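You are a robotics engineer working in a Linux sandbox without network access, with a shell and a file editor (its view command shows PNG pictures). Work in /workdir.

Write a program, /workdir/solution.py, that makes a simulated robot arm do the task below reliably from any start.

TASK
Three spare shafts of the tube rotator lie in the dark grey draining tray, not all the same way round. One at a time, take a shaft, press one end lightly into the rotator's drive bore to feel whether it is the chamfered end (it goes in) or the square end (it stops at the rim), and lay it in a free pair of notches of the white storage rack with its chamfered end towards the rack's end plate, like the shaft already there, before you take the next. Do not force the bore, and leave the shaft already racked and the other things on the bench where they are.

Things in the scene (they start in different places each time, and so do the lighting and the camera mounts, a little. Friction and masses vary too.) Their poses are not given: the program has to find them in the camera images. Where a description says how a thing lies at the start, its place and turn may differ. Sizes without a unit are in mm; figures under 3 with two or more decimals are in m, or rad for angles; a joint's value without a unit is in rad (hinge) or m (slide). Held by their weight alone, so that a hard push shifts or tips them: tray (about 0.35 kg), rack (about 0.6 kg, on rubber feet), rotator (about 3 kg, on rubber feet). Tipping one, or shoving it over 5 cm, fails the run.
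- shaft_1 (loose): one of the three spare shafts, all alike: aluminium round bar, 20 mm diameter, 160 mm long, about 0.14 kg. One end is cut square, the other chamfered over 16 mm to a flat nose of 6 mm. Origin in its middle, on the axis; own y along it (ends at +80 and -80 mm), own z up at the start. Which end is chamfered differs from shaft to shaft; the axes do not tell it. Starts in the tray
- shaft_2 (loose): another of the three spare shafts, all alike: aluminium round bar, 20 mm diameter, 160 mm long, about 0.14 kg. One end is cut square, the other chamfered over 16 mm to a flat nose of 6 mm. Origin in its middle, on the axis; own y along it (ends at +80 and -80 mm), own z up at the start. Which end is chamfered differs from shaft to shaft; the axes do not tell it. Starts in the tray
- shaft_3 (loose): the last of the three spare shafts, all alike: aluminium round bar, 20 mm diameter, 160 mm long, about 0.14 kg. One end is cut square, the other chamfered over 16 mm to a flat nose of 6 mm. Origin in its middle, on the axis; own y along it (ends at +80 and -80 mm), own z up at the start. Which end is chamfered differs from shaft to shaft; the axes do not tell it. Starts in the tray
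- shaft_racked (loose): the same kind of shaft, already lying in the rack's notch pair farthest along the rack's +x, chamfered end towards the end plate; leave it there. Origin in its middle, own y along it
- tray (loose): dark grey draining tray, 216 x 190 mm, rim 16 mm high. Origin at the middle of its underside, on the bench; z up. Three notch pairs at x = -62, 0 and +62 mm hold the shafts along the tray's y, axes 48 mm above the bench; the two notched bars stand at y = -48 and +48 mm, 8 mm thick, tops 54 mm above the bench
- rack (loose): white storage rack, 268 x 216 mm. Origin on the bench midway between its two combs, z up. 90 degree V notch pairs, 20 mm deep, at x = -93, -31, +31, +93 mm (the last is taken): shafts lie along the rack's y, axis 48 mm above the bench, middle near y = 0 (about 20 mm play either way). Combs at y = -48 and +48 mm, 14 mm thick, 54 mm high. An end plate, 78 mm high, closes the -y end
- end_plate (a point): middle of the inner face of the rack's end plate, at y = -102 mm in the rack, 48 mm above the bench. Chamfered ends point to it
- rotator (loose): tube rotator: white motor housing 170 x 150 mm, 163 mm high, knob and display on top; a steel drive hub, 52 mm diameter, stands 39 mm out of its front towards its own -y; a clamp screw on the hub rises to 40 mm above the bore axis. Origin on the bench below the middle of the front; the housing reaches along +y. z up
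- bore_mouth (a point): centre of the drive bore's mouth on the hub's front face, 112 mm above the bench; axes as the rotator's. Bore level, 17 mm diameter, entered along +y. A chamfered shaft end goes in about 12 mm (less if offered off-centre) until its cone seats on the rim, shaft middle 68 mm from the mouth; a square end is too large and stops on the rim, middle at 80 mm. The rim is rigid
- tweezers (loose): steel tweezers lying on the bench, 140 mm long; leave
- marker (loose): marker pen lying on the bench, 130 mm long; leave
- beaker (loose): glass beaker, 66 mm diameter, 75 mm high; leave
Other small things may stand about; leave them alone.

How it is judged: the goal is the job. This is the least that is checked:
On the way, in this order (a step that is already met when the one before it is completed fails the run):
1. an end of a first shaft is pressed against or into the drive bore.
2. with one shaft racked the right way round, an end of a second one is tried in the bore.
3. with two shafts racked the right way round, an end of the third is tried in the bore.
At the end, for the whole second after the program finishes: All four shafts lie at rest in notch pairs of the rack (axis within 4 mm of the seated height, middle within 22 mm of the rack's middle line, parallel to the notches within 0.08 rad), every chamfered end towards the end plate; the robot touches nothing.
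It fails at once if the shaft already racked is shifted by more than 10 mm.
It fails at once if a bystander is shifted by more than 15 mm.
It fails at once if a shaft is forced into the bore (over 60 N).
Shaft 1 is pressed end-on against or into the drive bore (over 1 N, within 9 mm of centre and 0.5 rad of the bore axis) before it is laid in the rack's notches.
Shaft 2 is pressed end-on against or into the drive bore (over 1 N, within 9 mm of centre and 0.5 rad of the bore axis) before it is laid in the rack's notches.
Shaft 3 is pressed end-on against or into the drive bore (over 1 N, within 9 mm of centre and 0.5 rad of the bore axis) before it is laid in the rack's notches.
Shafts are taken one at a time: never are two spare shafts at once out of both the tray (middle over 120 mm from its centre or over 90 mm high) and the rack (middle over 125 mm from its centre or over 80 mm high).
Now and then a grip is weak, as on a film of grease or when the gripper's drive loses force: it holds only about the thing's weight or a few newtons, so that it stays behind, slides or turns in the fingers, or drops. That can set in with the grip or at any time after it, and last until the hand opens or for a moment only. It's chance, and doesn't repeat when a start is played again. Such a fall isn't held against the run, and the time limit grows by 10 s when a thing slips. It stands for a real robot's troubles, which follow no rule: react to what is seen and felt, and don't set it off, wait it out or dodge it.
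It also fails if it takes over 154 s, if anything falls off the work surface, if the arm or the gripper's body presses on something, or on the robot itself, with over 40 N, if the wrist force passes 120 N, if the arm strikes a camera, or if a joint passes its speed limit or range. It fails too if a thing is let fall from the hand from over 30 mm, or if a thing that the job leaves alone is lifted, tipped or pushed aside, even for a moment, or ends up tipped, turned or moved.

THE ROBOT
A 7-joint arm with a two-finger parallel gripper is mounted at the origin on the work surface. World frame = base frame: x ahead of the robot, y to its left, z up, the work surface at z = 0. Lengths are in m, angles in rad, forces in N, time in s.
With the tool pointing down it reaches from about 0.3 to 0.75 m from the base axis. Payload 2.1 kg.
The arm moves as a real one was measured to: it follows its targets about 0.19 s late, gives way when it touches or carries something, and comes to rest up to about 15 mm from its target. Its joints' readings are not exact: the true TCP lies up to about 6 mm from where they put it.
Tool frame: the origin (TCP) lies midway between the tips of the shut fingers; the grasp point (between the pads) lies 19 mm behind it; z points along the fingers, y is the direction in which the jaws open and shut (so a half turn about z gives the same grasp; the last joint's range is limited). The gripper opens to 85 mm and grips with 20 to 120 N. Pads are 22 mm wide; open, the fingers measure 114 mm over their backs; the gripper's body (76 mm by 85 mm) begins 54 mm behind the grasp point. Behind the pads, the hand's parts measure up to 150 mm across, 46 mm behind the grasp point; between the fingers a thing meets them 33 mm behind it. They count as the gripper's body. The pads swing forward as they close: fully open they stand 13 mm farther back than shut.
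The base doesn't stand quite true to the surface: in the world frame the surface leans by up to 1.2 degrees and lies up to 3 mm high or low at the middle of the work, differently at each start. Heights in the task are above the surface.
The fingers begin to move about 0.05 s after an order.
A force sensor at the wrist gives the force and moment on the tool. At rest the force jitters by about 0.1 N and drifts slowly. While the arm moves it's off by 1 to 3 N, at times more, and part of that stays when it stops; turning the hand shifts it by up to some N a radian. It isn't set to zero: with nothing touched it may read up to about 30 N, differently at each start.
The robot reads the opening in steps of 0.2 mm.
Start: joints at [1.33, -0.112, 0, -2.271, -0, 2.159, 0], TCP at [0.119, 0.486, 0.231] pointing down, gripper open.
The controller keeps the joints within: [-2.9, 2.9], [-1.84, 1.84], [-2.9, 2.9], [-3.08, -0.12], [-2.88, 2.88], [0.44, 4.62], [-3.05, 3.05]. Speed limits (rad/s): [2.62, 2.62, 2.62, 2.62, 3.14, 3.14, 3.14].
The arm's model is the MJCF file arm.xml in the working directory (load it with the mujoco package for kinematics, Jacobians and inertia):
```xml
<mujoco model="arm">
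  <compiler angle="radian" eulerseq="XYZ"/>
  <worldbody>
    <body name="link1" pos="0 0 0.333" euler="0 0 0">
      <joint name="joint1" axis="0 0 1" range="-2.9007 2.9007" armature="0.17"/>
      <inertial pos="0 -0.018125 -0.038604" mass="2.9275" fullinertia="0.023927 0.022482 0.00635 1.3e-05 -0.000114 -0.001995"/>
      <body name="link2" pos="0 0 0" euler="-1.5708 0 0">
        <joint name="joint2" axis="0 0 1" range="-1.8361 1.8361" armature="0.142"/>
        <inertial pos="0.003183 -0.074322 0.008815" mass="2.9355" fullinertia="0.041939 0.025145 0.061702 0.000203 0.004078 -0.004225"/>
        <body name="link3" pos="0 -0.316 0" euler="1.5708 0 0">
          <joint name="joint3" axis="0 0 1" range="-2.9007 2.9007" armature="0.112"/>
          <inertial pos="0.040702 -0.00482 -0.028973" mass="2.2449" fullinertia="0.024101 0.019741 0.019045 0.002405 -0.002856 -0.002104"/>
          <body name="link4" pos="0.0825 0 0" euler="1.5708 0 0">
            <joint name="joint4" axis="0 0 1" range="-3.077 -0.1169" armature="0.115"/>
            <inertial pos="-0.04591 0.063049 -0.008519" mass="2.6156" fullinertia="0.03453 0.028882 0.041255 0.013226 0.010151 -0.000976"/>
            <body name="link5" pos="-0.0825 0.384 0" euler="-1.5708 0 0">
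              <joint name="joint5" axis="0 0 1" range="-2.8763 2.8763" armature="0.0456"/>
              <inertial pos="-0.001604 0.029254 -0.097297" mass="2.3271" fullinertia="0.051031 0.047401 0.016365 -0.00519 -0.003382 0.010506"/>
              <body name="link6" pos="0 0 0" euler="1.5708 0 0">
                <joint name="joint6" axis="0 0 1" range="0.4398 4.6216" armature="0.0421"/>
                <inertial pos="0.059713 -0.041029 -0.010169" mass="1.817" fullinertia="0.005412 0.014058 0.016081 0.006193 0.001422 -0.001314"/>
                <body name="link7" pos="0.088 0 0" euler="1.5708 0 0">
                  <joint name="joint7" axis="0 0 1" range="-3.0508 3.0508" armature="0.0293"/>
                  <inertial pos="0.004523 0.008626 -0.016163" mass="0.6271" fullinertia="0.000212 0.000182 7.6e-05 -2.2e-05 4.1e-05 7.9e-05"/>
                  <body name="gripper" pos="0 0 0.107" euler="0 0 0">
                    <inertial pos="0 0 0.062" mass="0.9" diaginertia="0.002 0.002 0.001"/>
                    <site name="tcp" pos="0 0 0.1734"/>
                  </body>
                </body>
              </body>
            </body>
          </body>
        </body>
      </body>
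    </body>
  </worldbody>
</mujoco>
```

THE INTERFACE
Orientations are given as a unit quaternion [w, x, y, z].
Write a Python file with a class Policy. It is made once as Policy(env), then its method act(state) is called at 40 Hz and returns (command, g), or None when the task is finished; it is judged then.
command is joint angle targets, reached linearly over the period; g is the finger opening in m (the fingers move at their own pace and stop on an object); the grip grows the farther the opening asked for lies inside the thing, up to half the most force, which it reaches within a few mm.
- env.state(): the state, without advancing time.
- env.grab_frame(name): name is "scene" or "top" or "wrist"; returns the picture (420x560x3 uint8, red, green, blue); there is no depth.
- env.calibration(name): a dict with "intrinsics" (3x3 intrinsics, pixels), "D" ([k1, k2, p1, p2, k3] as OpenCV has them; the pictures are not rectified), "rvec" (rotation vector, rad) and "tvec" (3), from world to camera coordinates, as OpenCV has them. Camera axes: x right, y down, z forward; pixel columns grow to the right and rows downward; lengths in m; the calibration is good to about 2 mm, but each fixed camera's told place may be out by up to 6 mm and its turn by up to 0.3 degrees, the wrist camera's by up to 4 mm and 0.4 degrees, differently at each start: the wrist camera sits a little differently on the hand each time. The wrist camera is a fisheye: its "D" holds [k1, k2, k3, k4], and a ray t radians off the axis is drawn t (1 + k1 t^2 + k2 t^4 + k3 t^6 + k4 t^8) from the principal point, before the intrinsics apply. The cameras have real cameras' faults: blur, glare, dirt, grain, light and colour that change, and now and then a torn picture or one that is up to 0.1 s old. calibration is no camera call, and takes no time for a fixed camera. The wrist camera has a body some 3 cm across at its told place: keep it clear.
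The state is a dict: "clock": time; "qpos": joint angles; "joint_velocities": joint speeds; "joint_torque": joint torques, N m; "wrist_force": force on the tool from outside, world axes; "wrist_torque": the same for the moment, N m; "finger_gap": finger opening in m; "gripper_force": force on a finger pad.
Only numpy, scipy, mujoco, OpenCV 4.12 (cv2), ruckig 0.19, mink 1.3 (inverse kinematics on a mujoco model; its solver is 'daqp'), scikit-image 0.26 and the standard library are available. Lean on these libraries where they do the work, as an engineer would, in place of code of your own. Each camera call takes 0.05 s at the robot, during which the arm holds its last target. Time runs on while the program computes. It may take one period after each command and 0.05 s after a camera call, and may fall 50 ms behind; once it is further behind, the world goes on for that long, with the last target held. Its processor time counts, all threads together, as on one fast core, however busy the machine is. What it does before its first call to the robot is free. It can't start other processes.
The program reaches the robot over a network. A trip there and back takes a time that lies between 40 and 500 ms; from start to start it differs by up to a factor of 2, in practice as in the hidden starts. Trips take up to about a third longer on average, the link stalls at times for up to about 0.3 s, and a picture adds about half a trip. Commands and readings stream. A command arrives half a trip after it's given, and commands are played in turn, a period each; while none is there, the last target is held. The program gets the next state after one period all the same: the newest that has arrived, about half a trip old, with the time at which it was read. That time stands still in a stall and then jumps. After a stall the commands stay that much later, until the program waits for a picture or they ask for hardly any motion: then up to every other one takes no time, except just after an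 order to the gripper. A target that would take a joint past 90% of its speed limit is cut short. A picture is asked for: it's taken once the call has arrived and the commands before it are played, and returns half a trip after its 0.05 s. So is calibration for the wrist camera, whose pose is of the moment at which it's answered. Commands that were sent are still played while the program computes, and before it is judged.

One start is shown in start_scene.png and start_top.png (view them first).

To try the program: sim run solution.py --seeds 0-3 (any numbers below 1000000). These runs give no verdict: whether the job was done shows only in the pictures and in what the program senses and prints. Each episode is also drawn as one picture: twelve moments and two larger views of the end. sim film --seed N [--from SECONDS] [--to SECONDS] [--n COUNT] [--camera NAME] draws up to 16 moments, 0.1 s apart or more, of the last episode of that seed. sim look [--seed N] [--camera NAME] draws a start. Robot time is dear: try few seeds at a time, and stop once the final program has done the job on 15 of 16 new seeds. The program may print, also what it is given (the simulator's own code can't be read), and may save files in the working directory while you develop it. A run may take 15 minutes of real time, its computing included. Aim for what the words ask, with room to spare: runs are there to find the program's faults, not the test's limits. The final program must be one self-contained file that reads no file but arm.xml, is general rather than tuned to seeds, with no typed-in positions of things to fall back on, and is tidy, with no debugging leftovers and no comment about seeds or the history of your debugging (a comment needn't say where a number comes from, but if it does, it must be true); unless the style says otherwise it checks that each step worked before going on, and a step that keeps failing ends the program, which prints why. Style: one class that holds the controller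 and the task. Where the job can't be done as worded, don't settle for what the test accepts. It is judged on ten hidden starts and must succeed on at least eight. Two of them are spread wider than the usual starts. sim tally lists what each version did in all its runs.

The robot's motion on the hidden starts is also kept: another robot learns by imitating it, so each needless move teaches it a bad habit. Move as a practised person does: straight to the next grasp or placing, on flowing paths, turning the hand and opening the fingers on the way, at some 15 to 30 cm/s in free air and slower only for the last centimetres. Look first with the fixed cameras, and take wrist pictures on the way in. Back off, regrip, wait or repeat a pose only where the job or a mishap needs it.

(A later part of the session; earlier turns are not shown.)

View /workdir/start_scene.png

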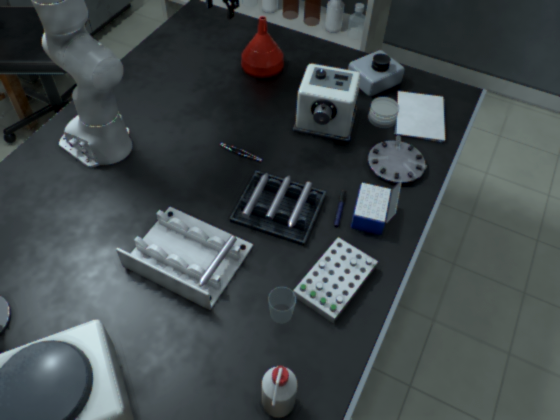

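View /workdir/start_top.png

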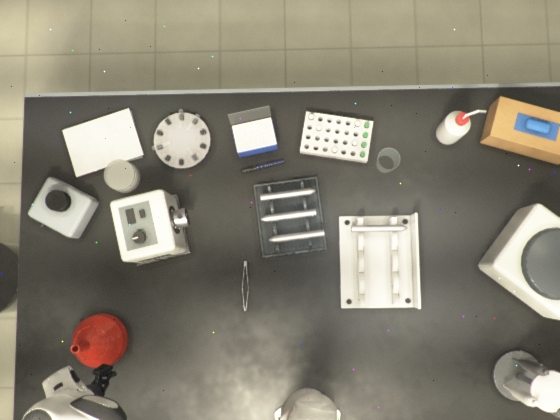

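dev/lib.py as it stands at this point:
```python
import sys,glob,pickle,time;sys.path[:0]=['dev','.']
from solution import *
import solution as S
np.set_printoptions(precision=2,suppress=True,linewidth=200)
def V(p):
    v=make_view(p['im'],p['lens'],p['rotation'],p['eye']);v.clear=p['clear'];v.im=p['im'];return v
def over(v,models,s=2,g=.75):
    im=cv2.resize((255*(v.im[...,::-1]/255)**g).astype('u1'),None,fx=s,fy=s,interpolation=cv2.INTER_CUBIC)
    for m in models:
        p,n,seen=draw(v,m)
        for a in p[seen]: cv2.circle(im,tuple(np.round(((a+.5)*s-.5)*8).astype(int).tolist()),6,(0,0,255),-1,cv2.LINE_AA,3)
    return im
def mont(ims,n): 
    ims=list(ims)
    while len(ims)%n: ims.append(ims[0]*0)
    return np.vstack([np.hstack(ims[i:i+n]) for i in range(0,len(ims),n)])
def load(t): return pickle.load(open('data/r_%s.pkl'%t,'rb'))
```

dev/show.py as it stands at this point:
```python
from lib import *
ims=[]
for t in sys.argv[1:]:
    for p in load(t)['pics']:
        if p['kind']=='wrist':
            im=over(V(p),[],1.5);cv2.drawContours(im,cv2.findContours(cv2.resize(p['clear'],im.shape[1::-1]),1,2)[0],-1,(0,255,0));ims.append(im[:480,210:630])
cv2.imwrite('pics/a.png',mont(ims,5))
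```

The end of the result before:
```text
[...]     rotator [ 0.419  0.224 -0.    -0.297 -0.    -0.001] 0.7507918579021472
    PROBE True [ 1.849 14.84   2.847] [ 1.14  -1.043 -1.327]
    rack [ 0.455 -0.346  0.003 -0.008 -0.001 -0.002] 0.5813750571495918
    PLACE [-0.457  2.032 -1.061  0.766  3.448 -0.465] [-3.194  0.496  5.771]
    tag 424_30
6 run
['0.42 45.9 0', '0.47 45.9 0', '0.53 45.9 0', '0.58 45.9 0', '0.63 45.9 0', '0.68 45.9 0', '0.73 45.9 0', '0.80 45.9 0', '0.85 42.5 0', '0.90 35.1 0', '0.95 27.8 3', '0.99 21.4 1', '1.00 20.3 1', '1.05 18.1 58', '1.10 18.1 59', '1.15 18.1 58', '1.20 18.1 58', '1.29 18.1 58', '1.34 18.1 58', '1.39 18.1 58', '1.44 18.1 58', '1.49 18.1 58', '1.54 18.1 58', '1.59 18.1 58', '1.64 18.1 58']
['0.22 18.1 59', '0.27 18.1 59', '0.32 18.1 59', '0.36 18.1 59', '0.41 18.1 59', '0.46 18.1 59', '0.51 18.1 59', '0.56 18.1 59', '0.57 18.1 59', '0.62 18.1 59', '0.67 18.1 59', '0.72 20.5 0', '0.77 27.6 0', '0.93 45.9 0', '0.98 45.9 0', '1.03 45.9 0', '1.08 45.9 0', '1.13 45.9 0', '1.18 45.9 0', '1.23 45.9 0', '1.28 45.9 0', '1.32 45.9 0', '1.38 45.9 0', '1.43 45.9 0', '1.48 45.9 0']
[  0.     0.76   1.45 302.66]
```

```bash
cd /workdir; cat > dev/show.py <<'E'
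from lib import *
ims=[]
for t in sys.argv[1:]:
    for p in load(t)['pics']:
        if p['kind']=='wrist':
            im=over(V(p),[],1);ims.append(im[:300,165:375])
cv2.imwrite('pics/a.png',mont(ims,10))
E
python dev/show.py 417_21 393_8 401_33 430_7 388_11 424_30; sim film --seed 3 --from 41 --to 49 --n 12 --camera scene; python - <<'E'
import pickle
L=pickle.load(open('/workdir/data/r_417_21.pkl','rb'))['log']
print([ '%.1f %.1f %.0f'%(l[0]['clock'],l[0]['finger_gap']*1e3,l[0]['gripper_force']) for l in L[::4] if 41<l[0]['clock']<50])
E
```

View /workdir/pics/a.png

```text
picture: /workdir/pics/part_0_3.png
['41.0 45.9 0', '41.1 45.9 0', '41.2 45.9 0', '41.3 45.9 0', '41.4 45.9 0', '41.5 45.9 0', '41.6 45.9 0', '41.7 45.9 0', '41.8 45.9 0', '41.9 45.9 0', '42.0 45.9 0', '42.1 36.4 0', '42.2 21.4 1', '42.3 18.1 58', '42.4 18.1 59', '42.5 19.4 14', '42.6 19.8 6', '42.7 19.8 5', '42.8 19.8 5', '42.9 19.8 5', '43.0 19.8 5', '43.1 19.8 5', '43.1 19.8 5', '43.2 19.8 5', '43.4 19.8 3', '43.5 8.4 0', '43.6 8.1 0', '43.7 8.1 0', '43.8 8.1 0', '43.9 8.1 0', '44.0 8.1 0', '44.0 8.1 0', '44.1 8.1 0', '44.2 8.1 0', '44.3 8.1 0', '45.4 8.1 0', '45.5 8.1 0', '45.6 8.1 0', '45.7 8.1 0', '45.7 8.1 0', '45.8 8.1 0', '45.9 8.1 0', '46.0 8.1 0', '46.1 8.1 0', '46.2 8.1 0', '46.3 8.1 0', '46.4 8.1 0', '46.5 8.1 0', '46.6 8.1 0', '46.8 8.1 0', '46.9 8.1 0', '47.0 8.1 0', '47.0 8.1 0', '47.1 8.1 0', '47.2 8.1 0', '47.4 8.1 0', '47.5 8.1 0', '47.6 8.1 0', '47.6 8.1 0', '47.6 8.1 0', '47.7 8.1 0', '48.0 8.1 0', '48.0 8.1 0', '48.1 8.1 0', '48.3 8.1 0', '48.4 8.1 0', '48.5 8.1 0', '48.6 8.1 0', '48.7 8.1 0', '48.7 8.1 0', '48.8 8.1 0', '48.9 8.1 0', '48.9 8.1 0', '49.0 8.1 0', '49.2 8.1 0', '49.4 8.1 0', '49.5 8.1 0', '49.6 8.1 0', '49.7 8.1 0', '49.8 8.1 0', '49.9 8.1 0', '49.9 8.1 0']
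```

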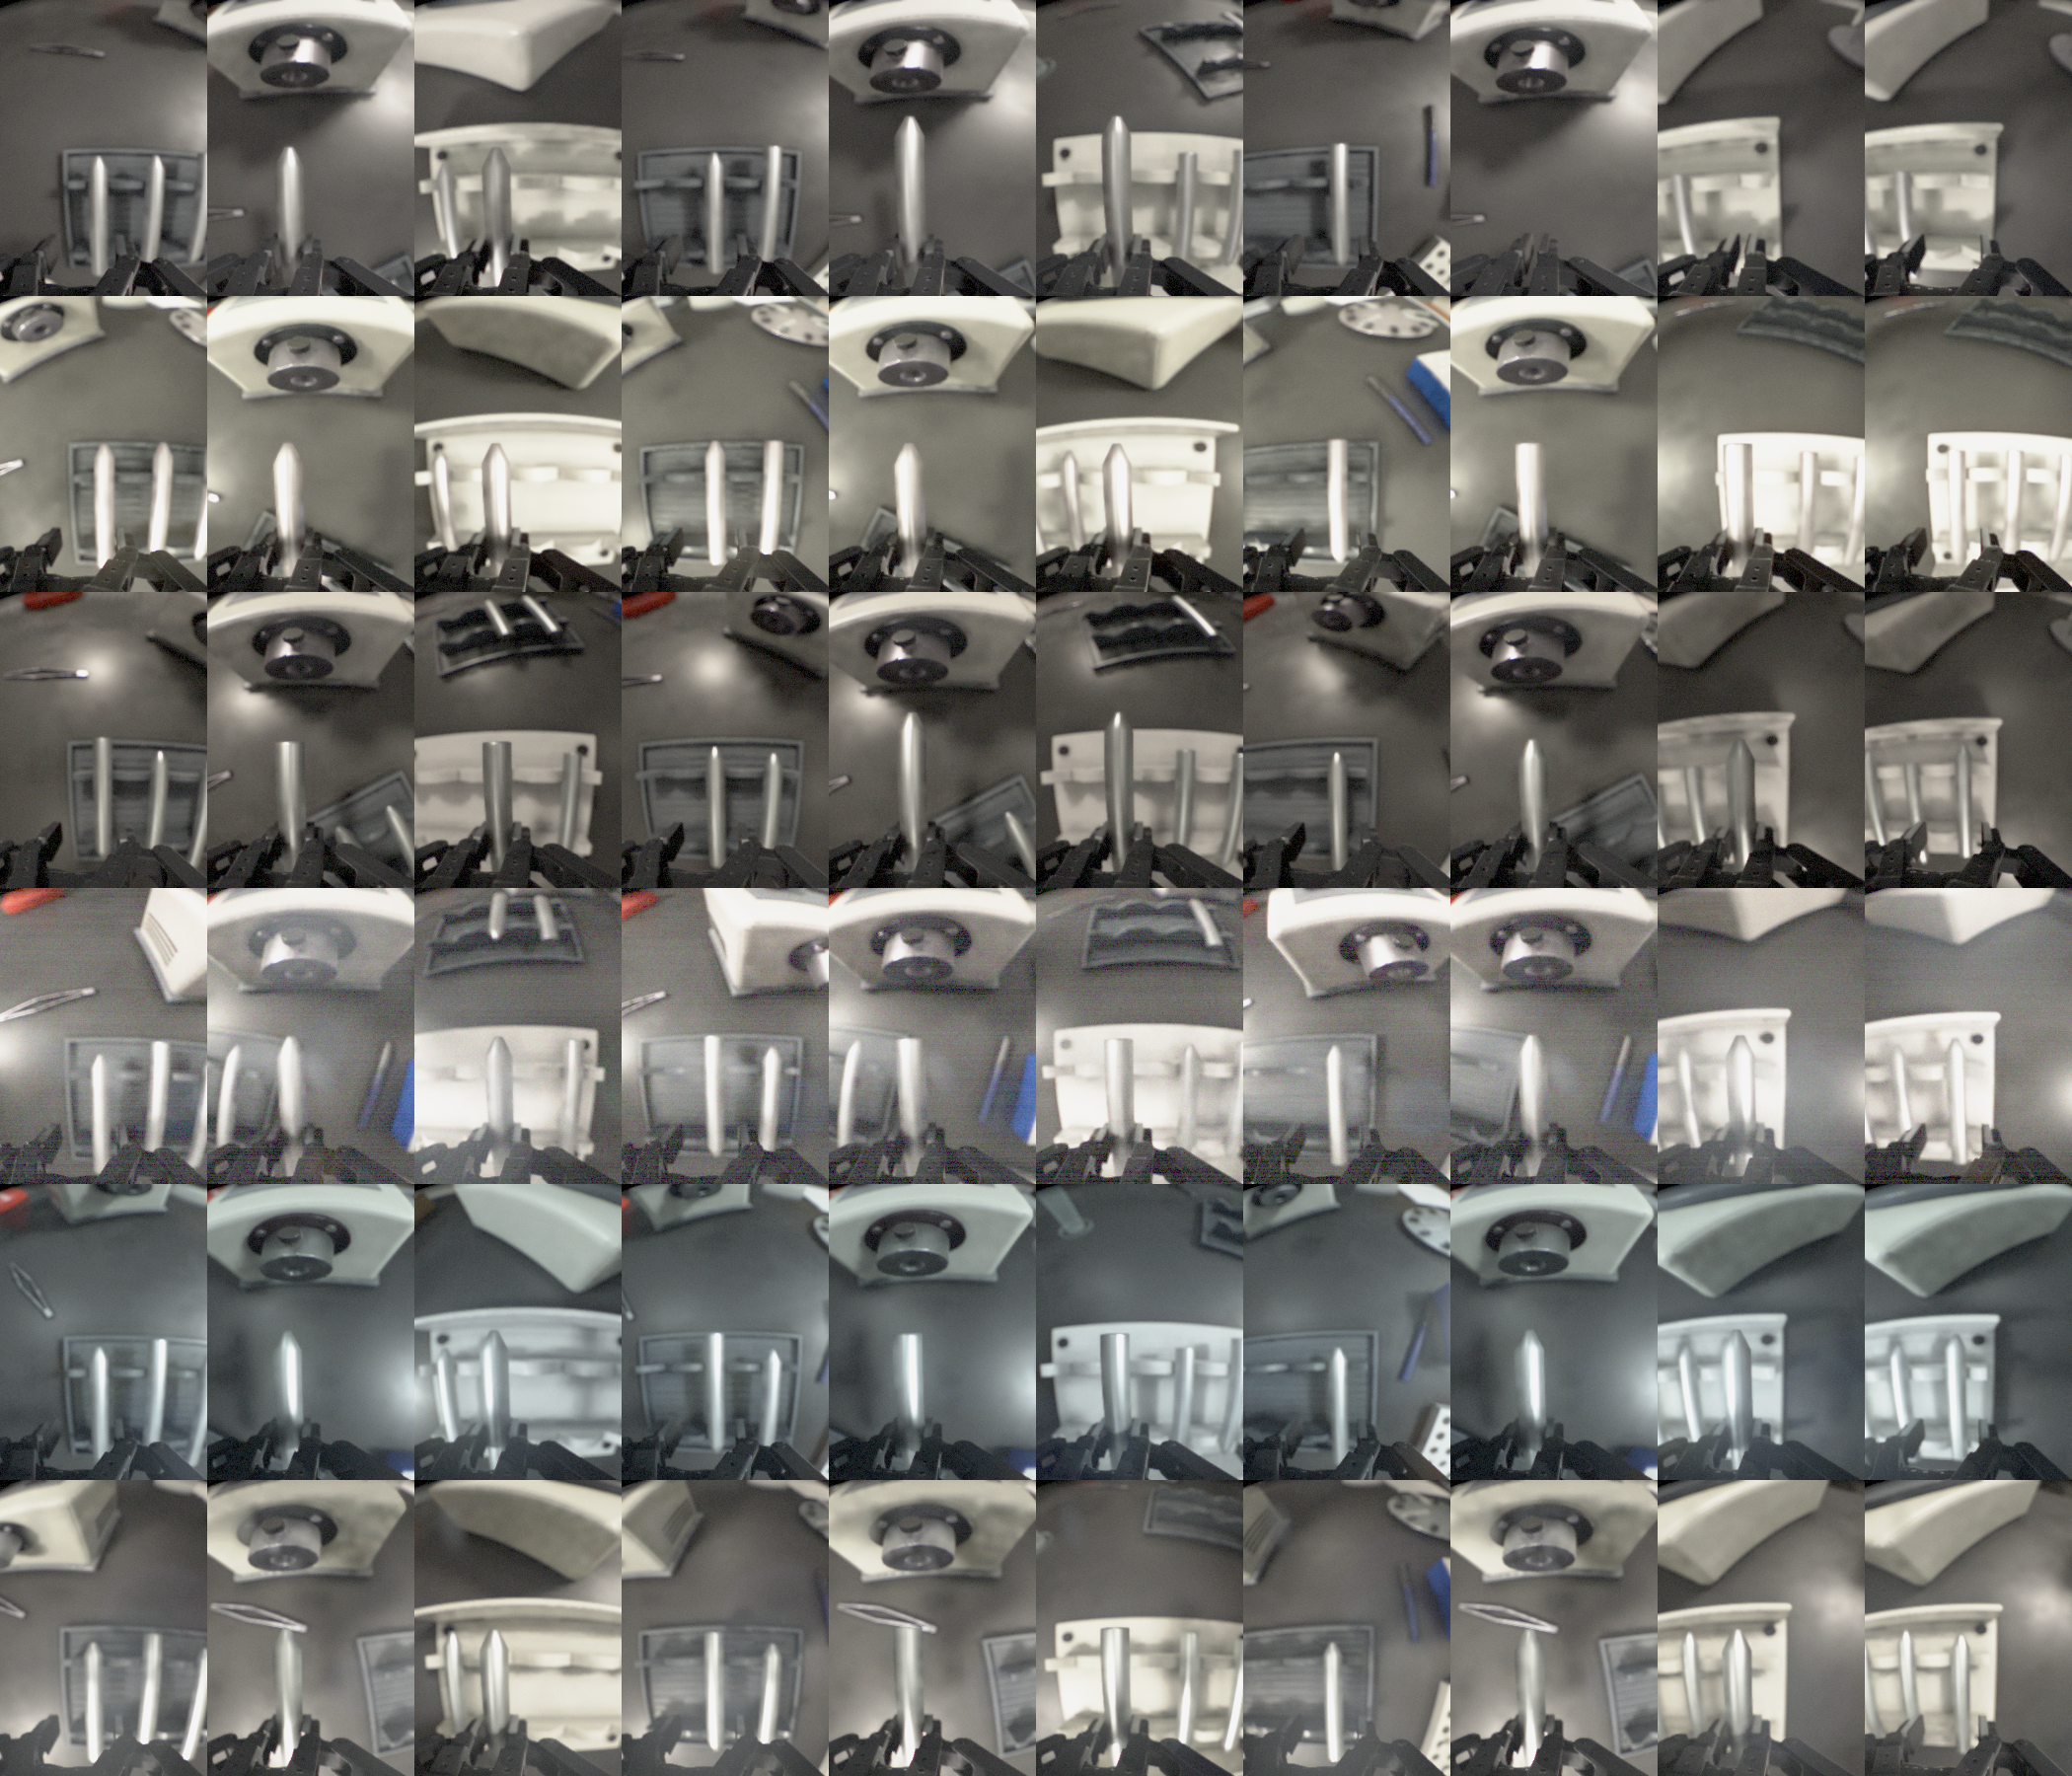

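```bash
cd /workdir; cat > dev/cal.py <<'E'
from lib import *
from scipy.optimize import least_squares
tags=[f[7:-4] for f in sorted(glob.glob('data/r_*'))]
def rot(d):
    r,hw,top,fr,ft,pw,py,hr,by,bz=d;x=hw-r
    return [np.vstack([line((-pw,py,.163),(pw,py,.163),-Y,-1,step=.01)[:10]]+[line((s*pw,py,.163),(s*pw,py+.04,.163),s*X,-1) for s in(1,-1)]),
     arc((0,0,.112),X,Z,fr,-1,20,(10,170)),np.vstack([arc((0,-ft,.112),X,Z,fr,-1,6,a) for a in((-35,0),(180,215))]),arc(MOUTH,X,Z,hr,-1,16,(10,170)),arc(MOUTH,X,Z,hr,-1,16,(190,350)),
     np.vstack([line((s*x,.012,top-r),(s*x,.08,top-r),s*X,1,r,.004) for s in(1,-1)]),np.vstack([line((s*x,r,.04),(s*x,r,.15),s*X,0,r,.005) for s in(1,-1)])]
def tray(d,left=(-.062,0,.062)):
    x,y,z,r,sr,bx=d
    c=[(-.1,-.09),(.1,-.09),(.1,.09),(-.1,.09)];g=lambda a,b,o:line(a,b,o,1,step=1/50*np.linalg.norm(np.subtract(a,b)))
    return [np.vstack([g((s*(x+r),-.085,z),(s*(x+r),.085,z),s*X) for s in(1,-1)])[::2],np.vstack([g((s*(x-r),-.085,z),(s*(x-r),.085,z),-s*X) for s in(1,-1)])[::2],
      g((-.1,y+r,z),(.1,y+r,z),Y)[::2],g((-.1,y-r,z),(.1,y-r,z),-Y)[::2],np.vstack([rod((k,-.05,.048),(k,.05,.048),sr,1,.005) for k in left])]
def rack(d):
    x,y,base,dx,dy,dz,dr,py,px,cx=d;plate=.078
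    return [line((-.13,y,base),(.13,y,base),Y,1),line((-.13,-py,plate),(.13,-py,plate),-Y,1),np.vstack([arc((i*dx,j*dy,dz),X,Y,dr,-1,10) for i in(1,-1) for j in(1,-1)]),
      np.vstack([line((s*x,-.1,base),(s*x,.1,base),s*X,1,step=.005) for s in(1,-1)]),np.vstack([line((s*px,-.102,.03),(s*px,-.102,.075),s*X,1,step=.005) for s in(1,-1)]),
      np.vstack([line((s*cx,j*.048-.006,.054),(s*cx,j*.048+.006,.054),s*X,1,step=.003) for s in(1,-1) for j in(1,-1)])]
J={'rotator':(rot,[.012,.085,.163,.04,.004,.059,.042,.026,0,0],[5,.05,.05,3,3,3,3,.3,1,1],(1,4,7)),
   'tray':(tray,[.106,.093,.016,.002,.008,0],[3,3,.05,1,2,1],(0,3,6)),
   'rack':(rack,[.134,.108,.012,.115,.085,.012,.007,.108,.134,.134],[.05,.05,5,3,3,5,1,3,3,10],(2,5,8,9))}
name=sys.argv[1];f,d0,sd,idx=J[name];d0=np.array(d0);sd=np.array(sd)*1e-3;d=d0.copy();items=[]
sp=np.array((.01,.01,.006,.03,.003,.003))
for t in tags:
    P=[p for p in load(t)['pics'] if p['kind']=='wrist'];zr=P[-1]['rotator'][2]
    for n,i in enumerate(idx):
        v=V(P[i]);p=P[i][name].copy();p[4:]=0;p[2]=zr+.001;a=((-.062,0,.062)[n:],) if name=='tray' else ()
        if name=='rack' and i!=9:
            v.clear=v.clear.copy();cv2.fillConvexPoly(v.clear,np.array([[228,125],[275,125],[275,260],[228,260]]),0)
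        p1,q=fit(v,np.vstack(f(d,*a)),p,sp,(.021,.021,0 if name=='rack' else .006));items.append([v,p,p1,a,t])
for it in range(4):
    C=[nearest_edges(v,placed(np.vstack(f(d,*a)),p1),3 if it<2 else 2) for v,p,p1,a,t in items]
    def one(k,d,p1):
        v,p,_,a,t=items[k];fo,n,w,s=C[k];e=((fo-project(v,outline(v,placed(np.vstack(f(d,*a)),p1))[0]))*n).sum(1);return e,w
    N=len(d);H=np.zeros((N+6*len(items),)*2);b=np.zeros(len(H));H[:N,:N]=np.eye(N)*20;b[:N]=-(d-d0)/sd*20
    for k,(v,p,p1,a,t) in enumerate(items):
        e,w=one(k,d,p1);w=w/(1+(e/.9)**2)
        Jm=np.array([(e-one(k,d+.001*sd*u,p1)[0])/.001 for u in np.eye(N)]+[(e-one(k,d,p1+.001*sp*u)[0])/.001 for u in np.eye(6)]).T
        ix=np.r_[:N,N+6*k:N+6*k+6];H[np.ix_(ix,ix)]+=Jm.T*w@Jm;b[ix]+=Jm.T@(w*e);H[ix[N:],ix[N:]]+=1;b[ix[N:]]-=(p1-p)/sp
    x=np.linalg.solve(H,b);d=d+x[:N]*sd
    for k,I in enumerate(items): I[2]=I[2]+x[N+6*k:N+6*k+6]*sp
    print(d*1e3)
ims=[]
for k,(v,p,p1,a,t) in enumerate(items):
    e,w=one(k,d,p1);G=np.cumsum([len(g) for g in f(d,*a)])[:-1]
    print(t,p1*1e3,'z-zrot %.1f'%((p1[2]-p[2]+.001)*1e3),' '.join('%5.1f(%.1f)'%(np.average(a,weights=b+1e-9),b.mean()) for a,b in zip(np.split(e,G),np.split(w,G))))
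    o=over(v,[placed(np.vstack(f(d,*a)),p1)],2);ims.append(o[:260,220:820] if name=='rotator' else o[200:500,200:860])
cv2.imwrite('pics/%s.png'%name,mont(ims[:24],3))
E
for n in rotator tray rack; do OMP_NUM_THREADS=1 python dev/cal.py $n; done
```

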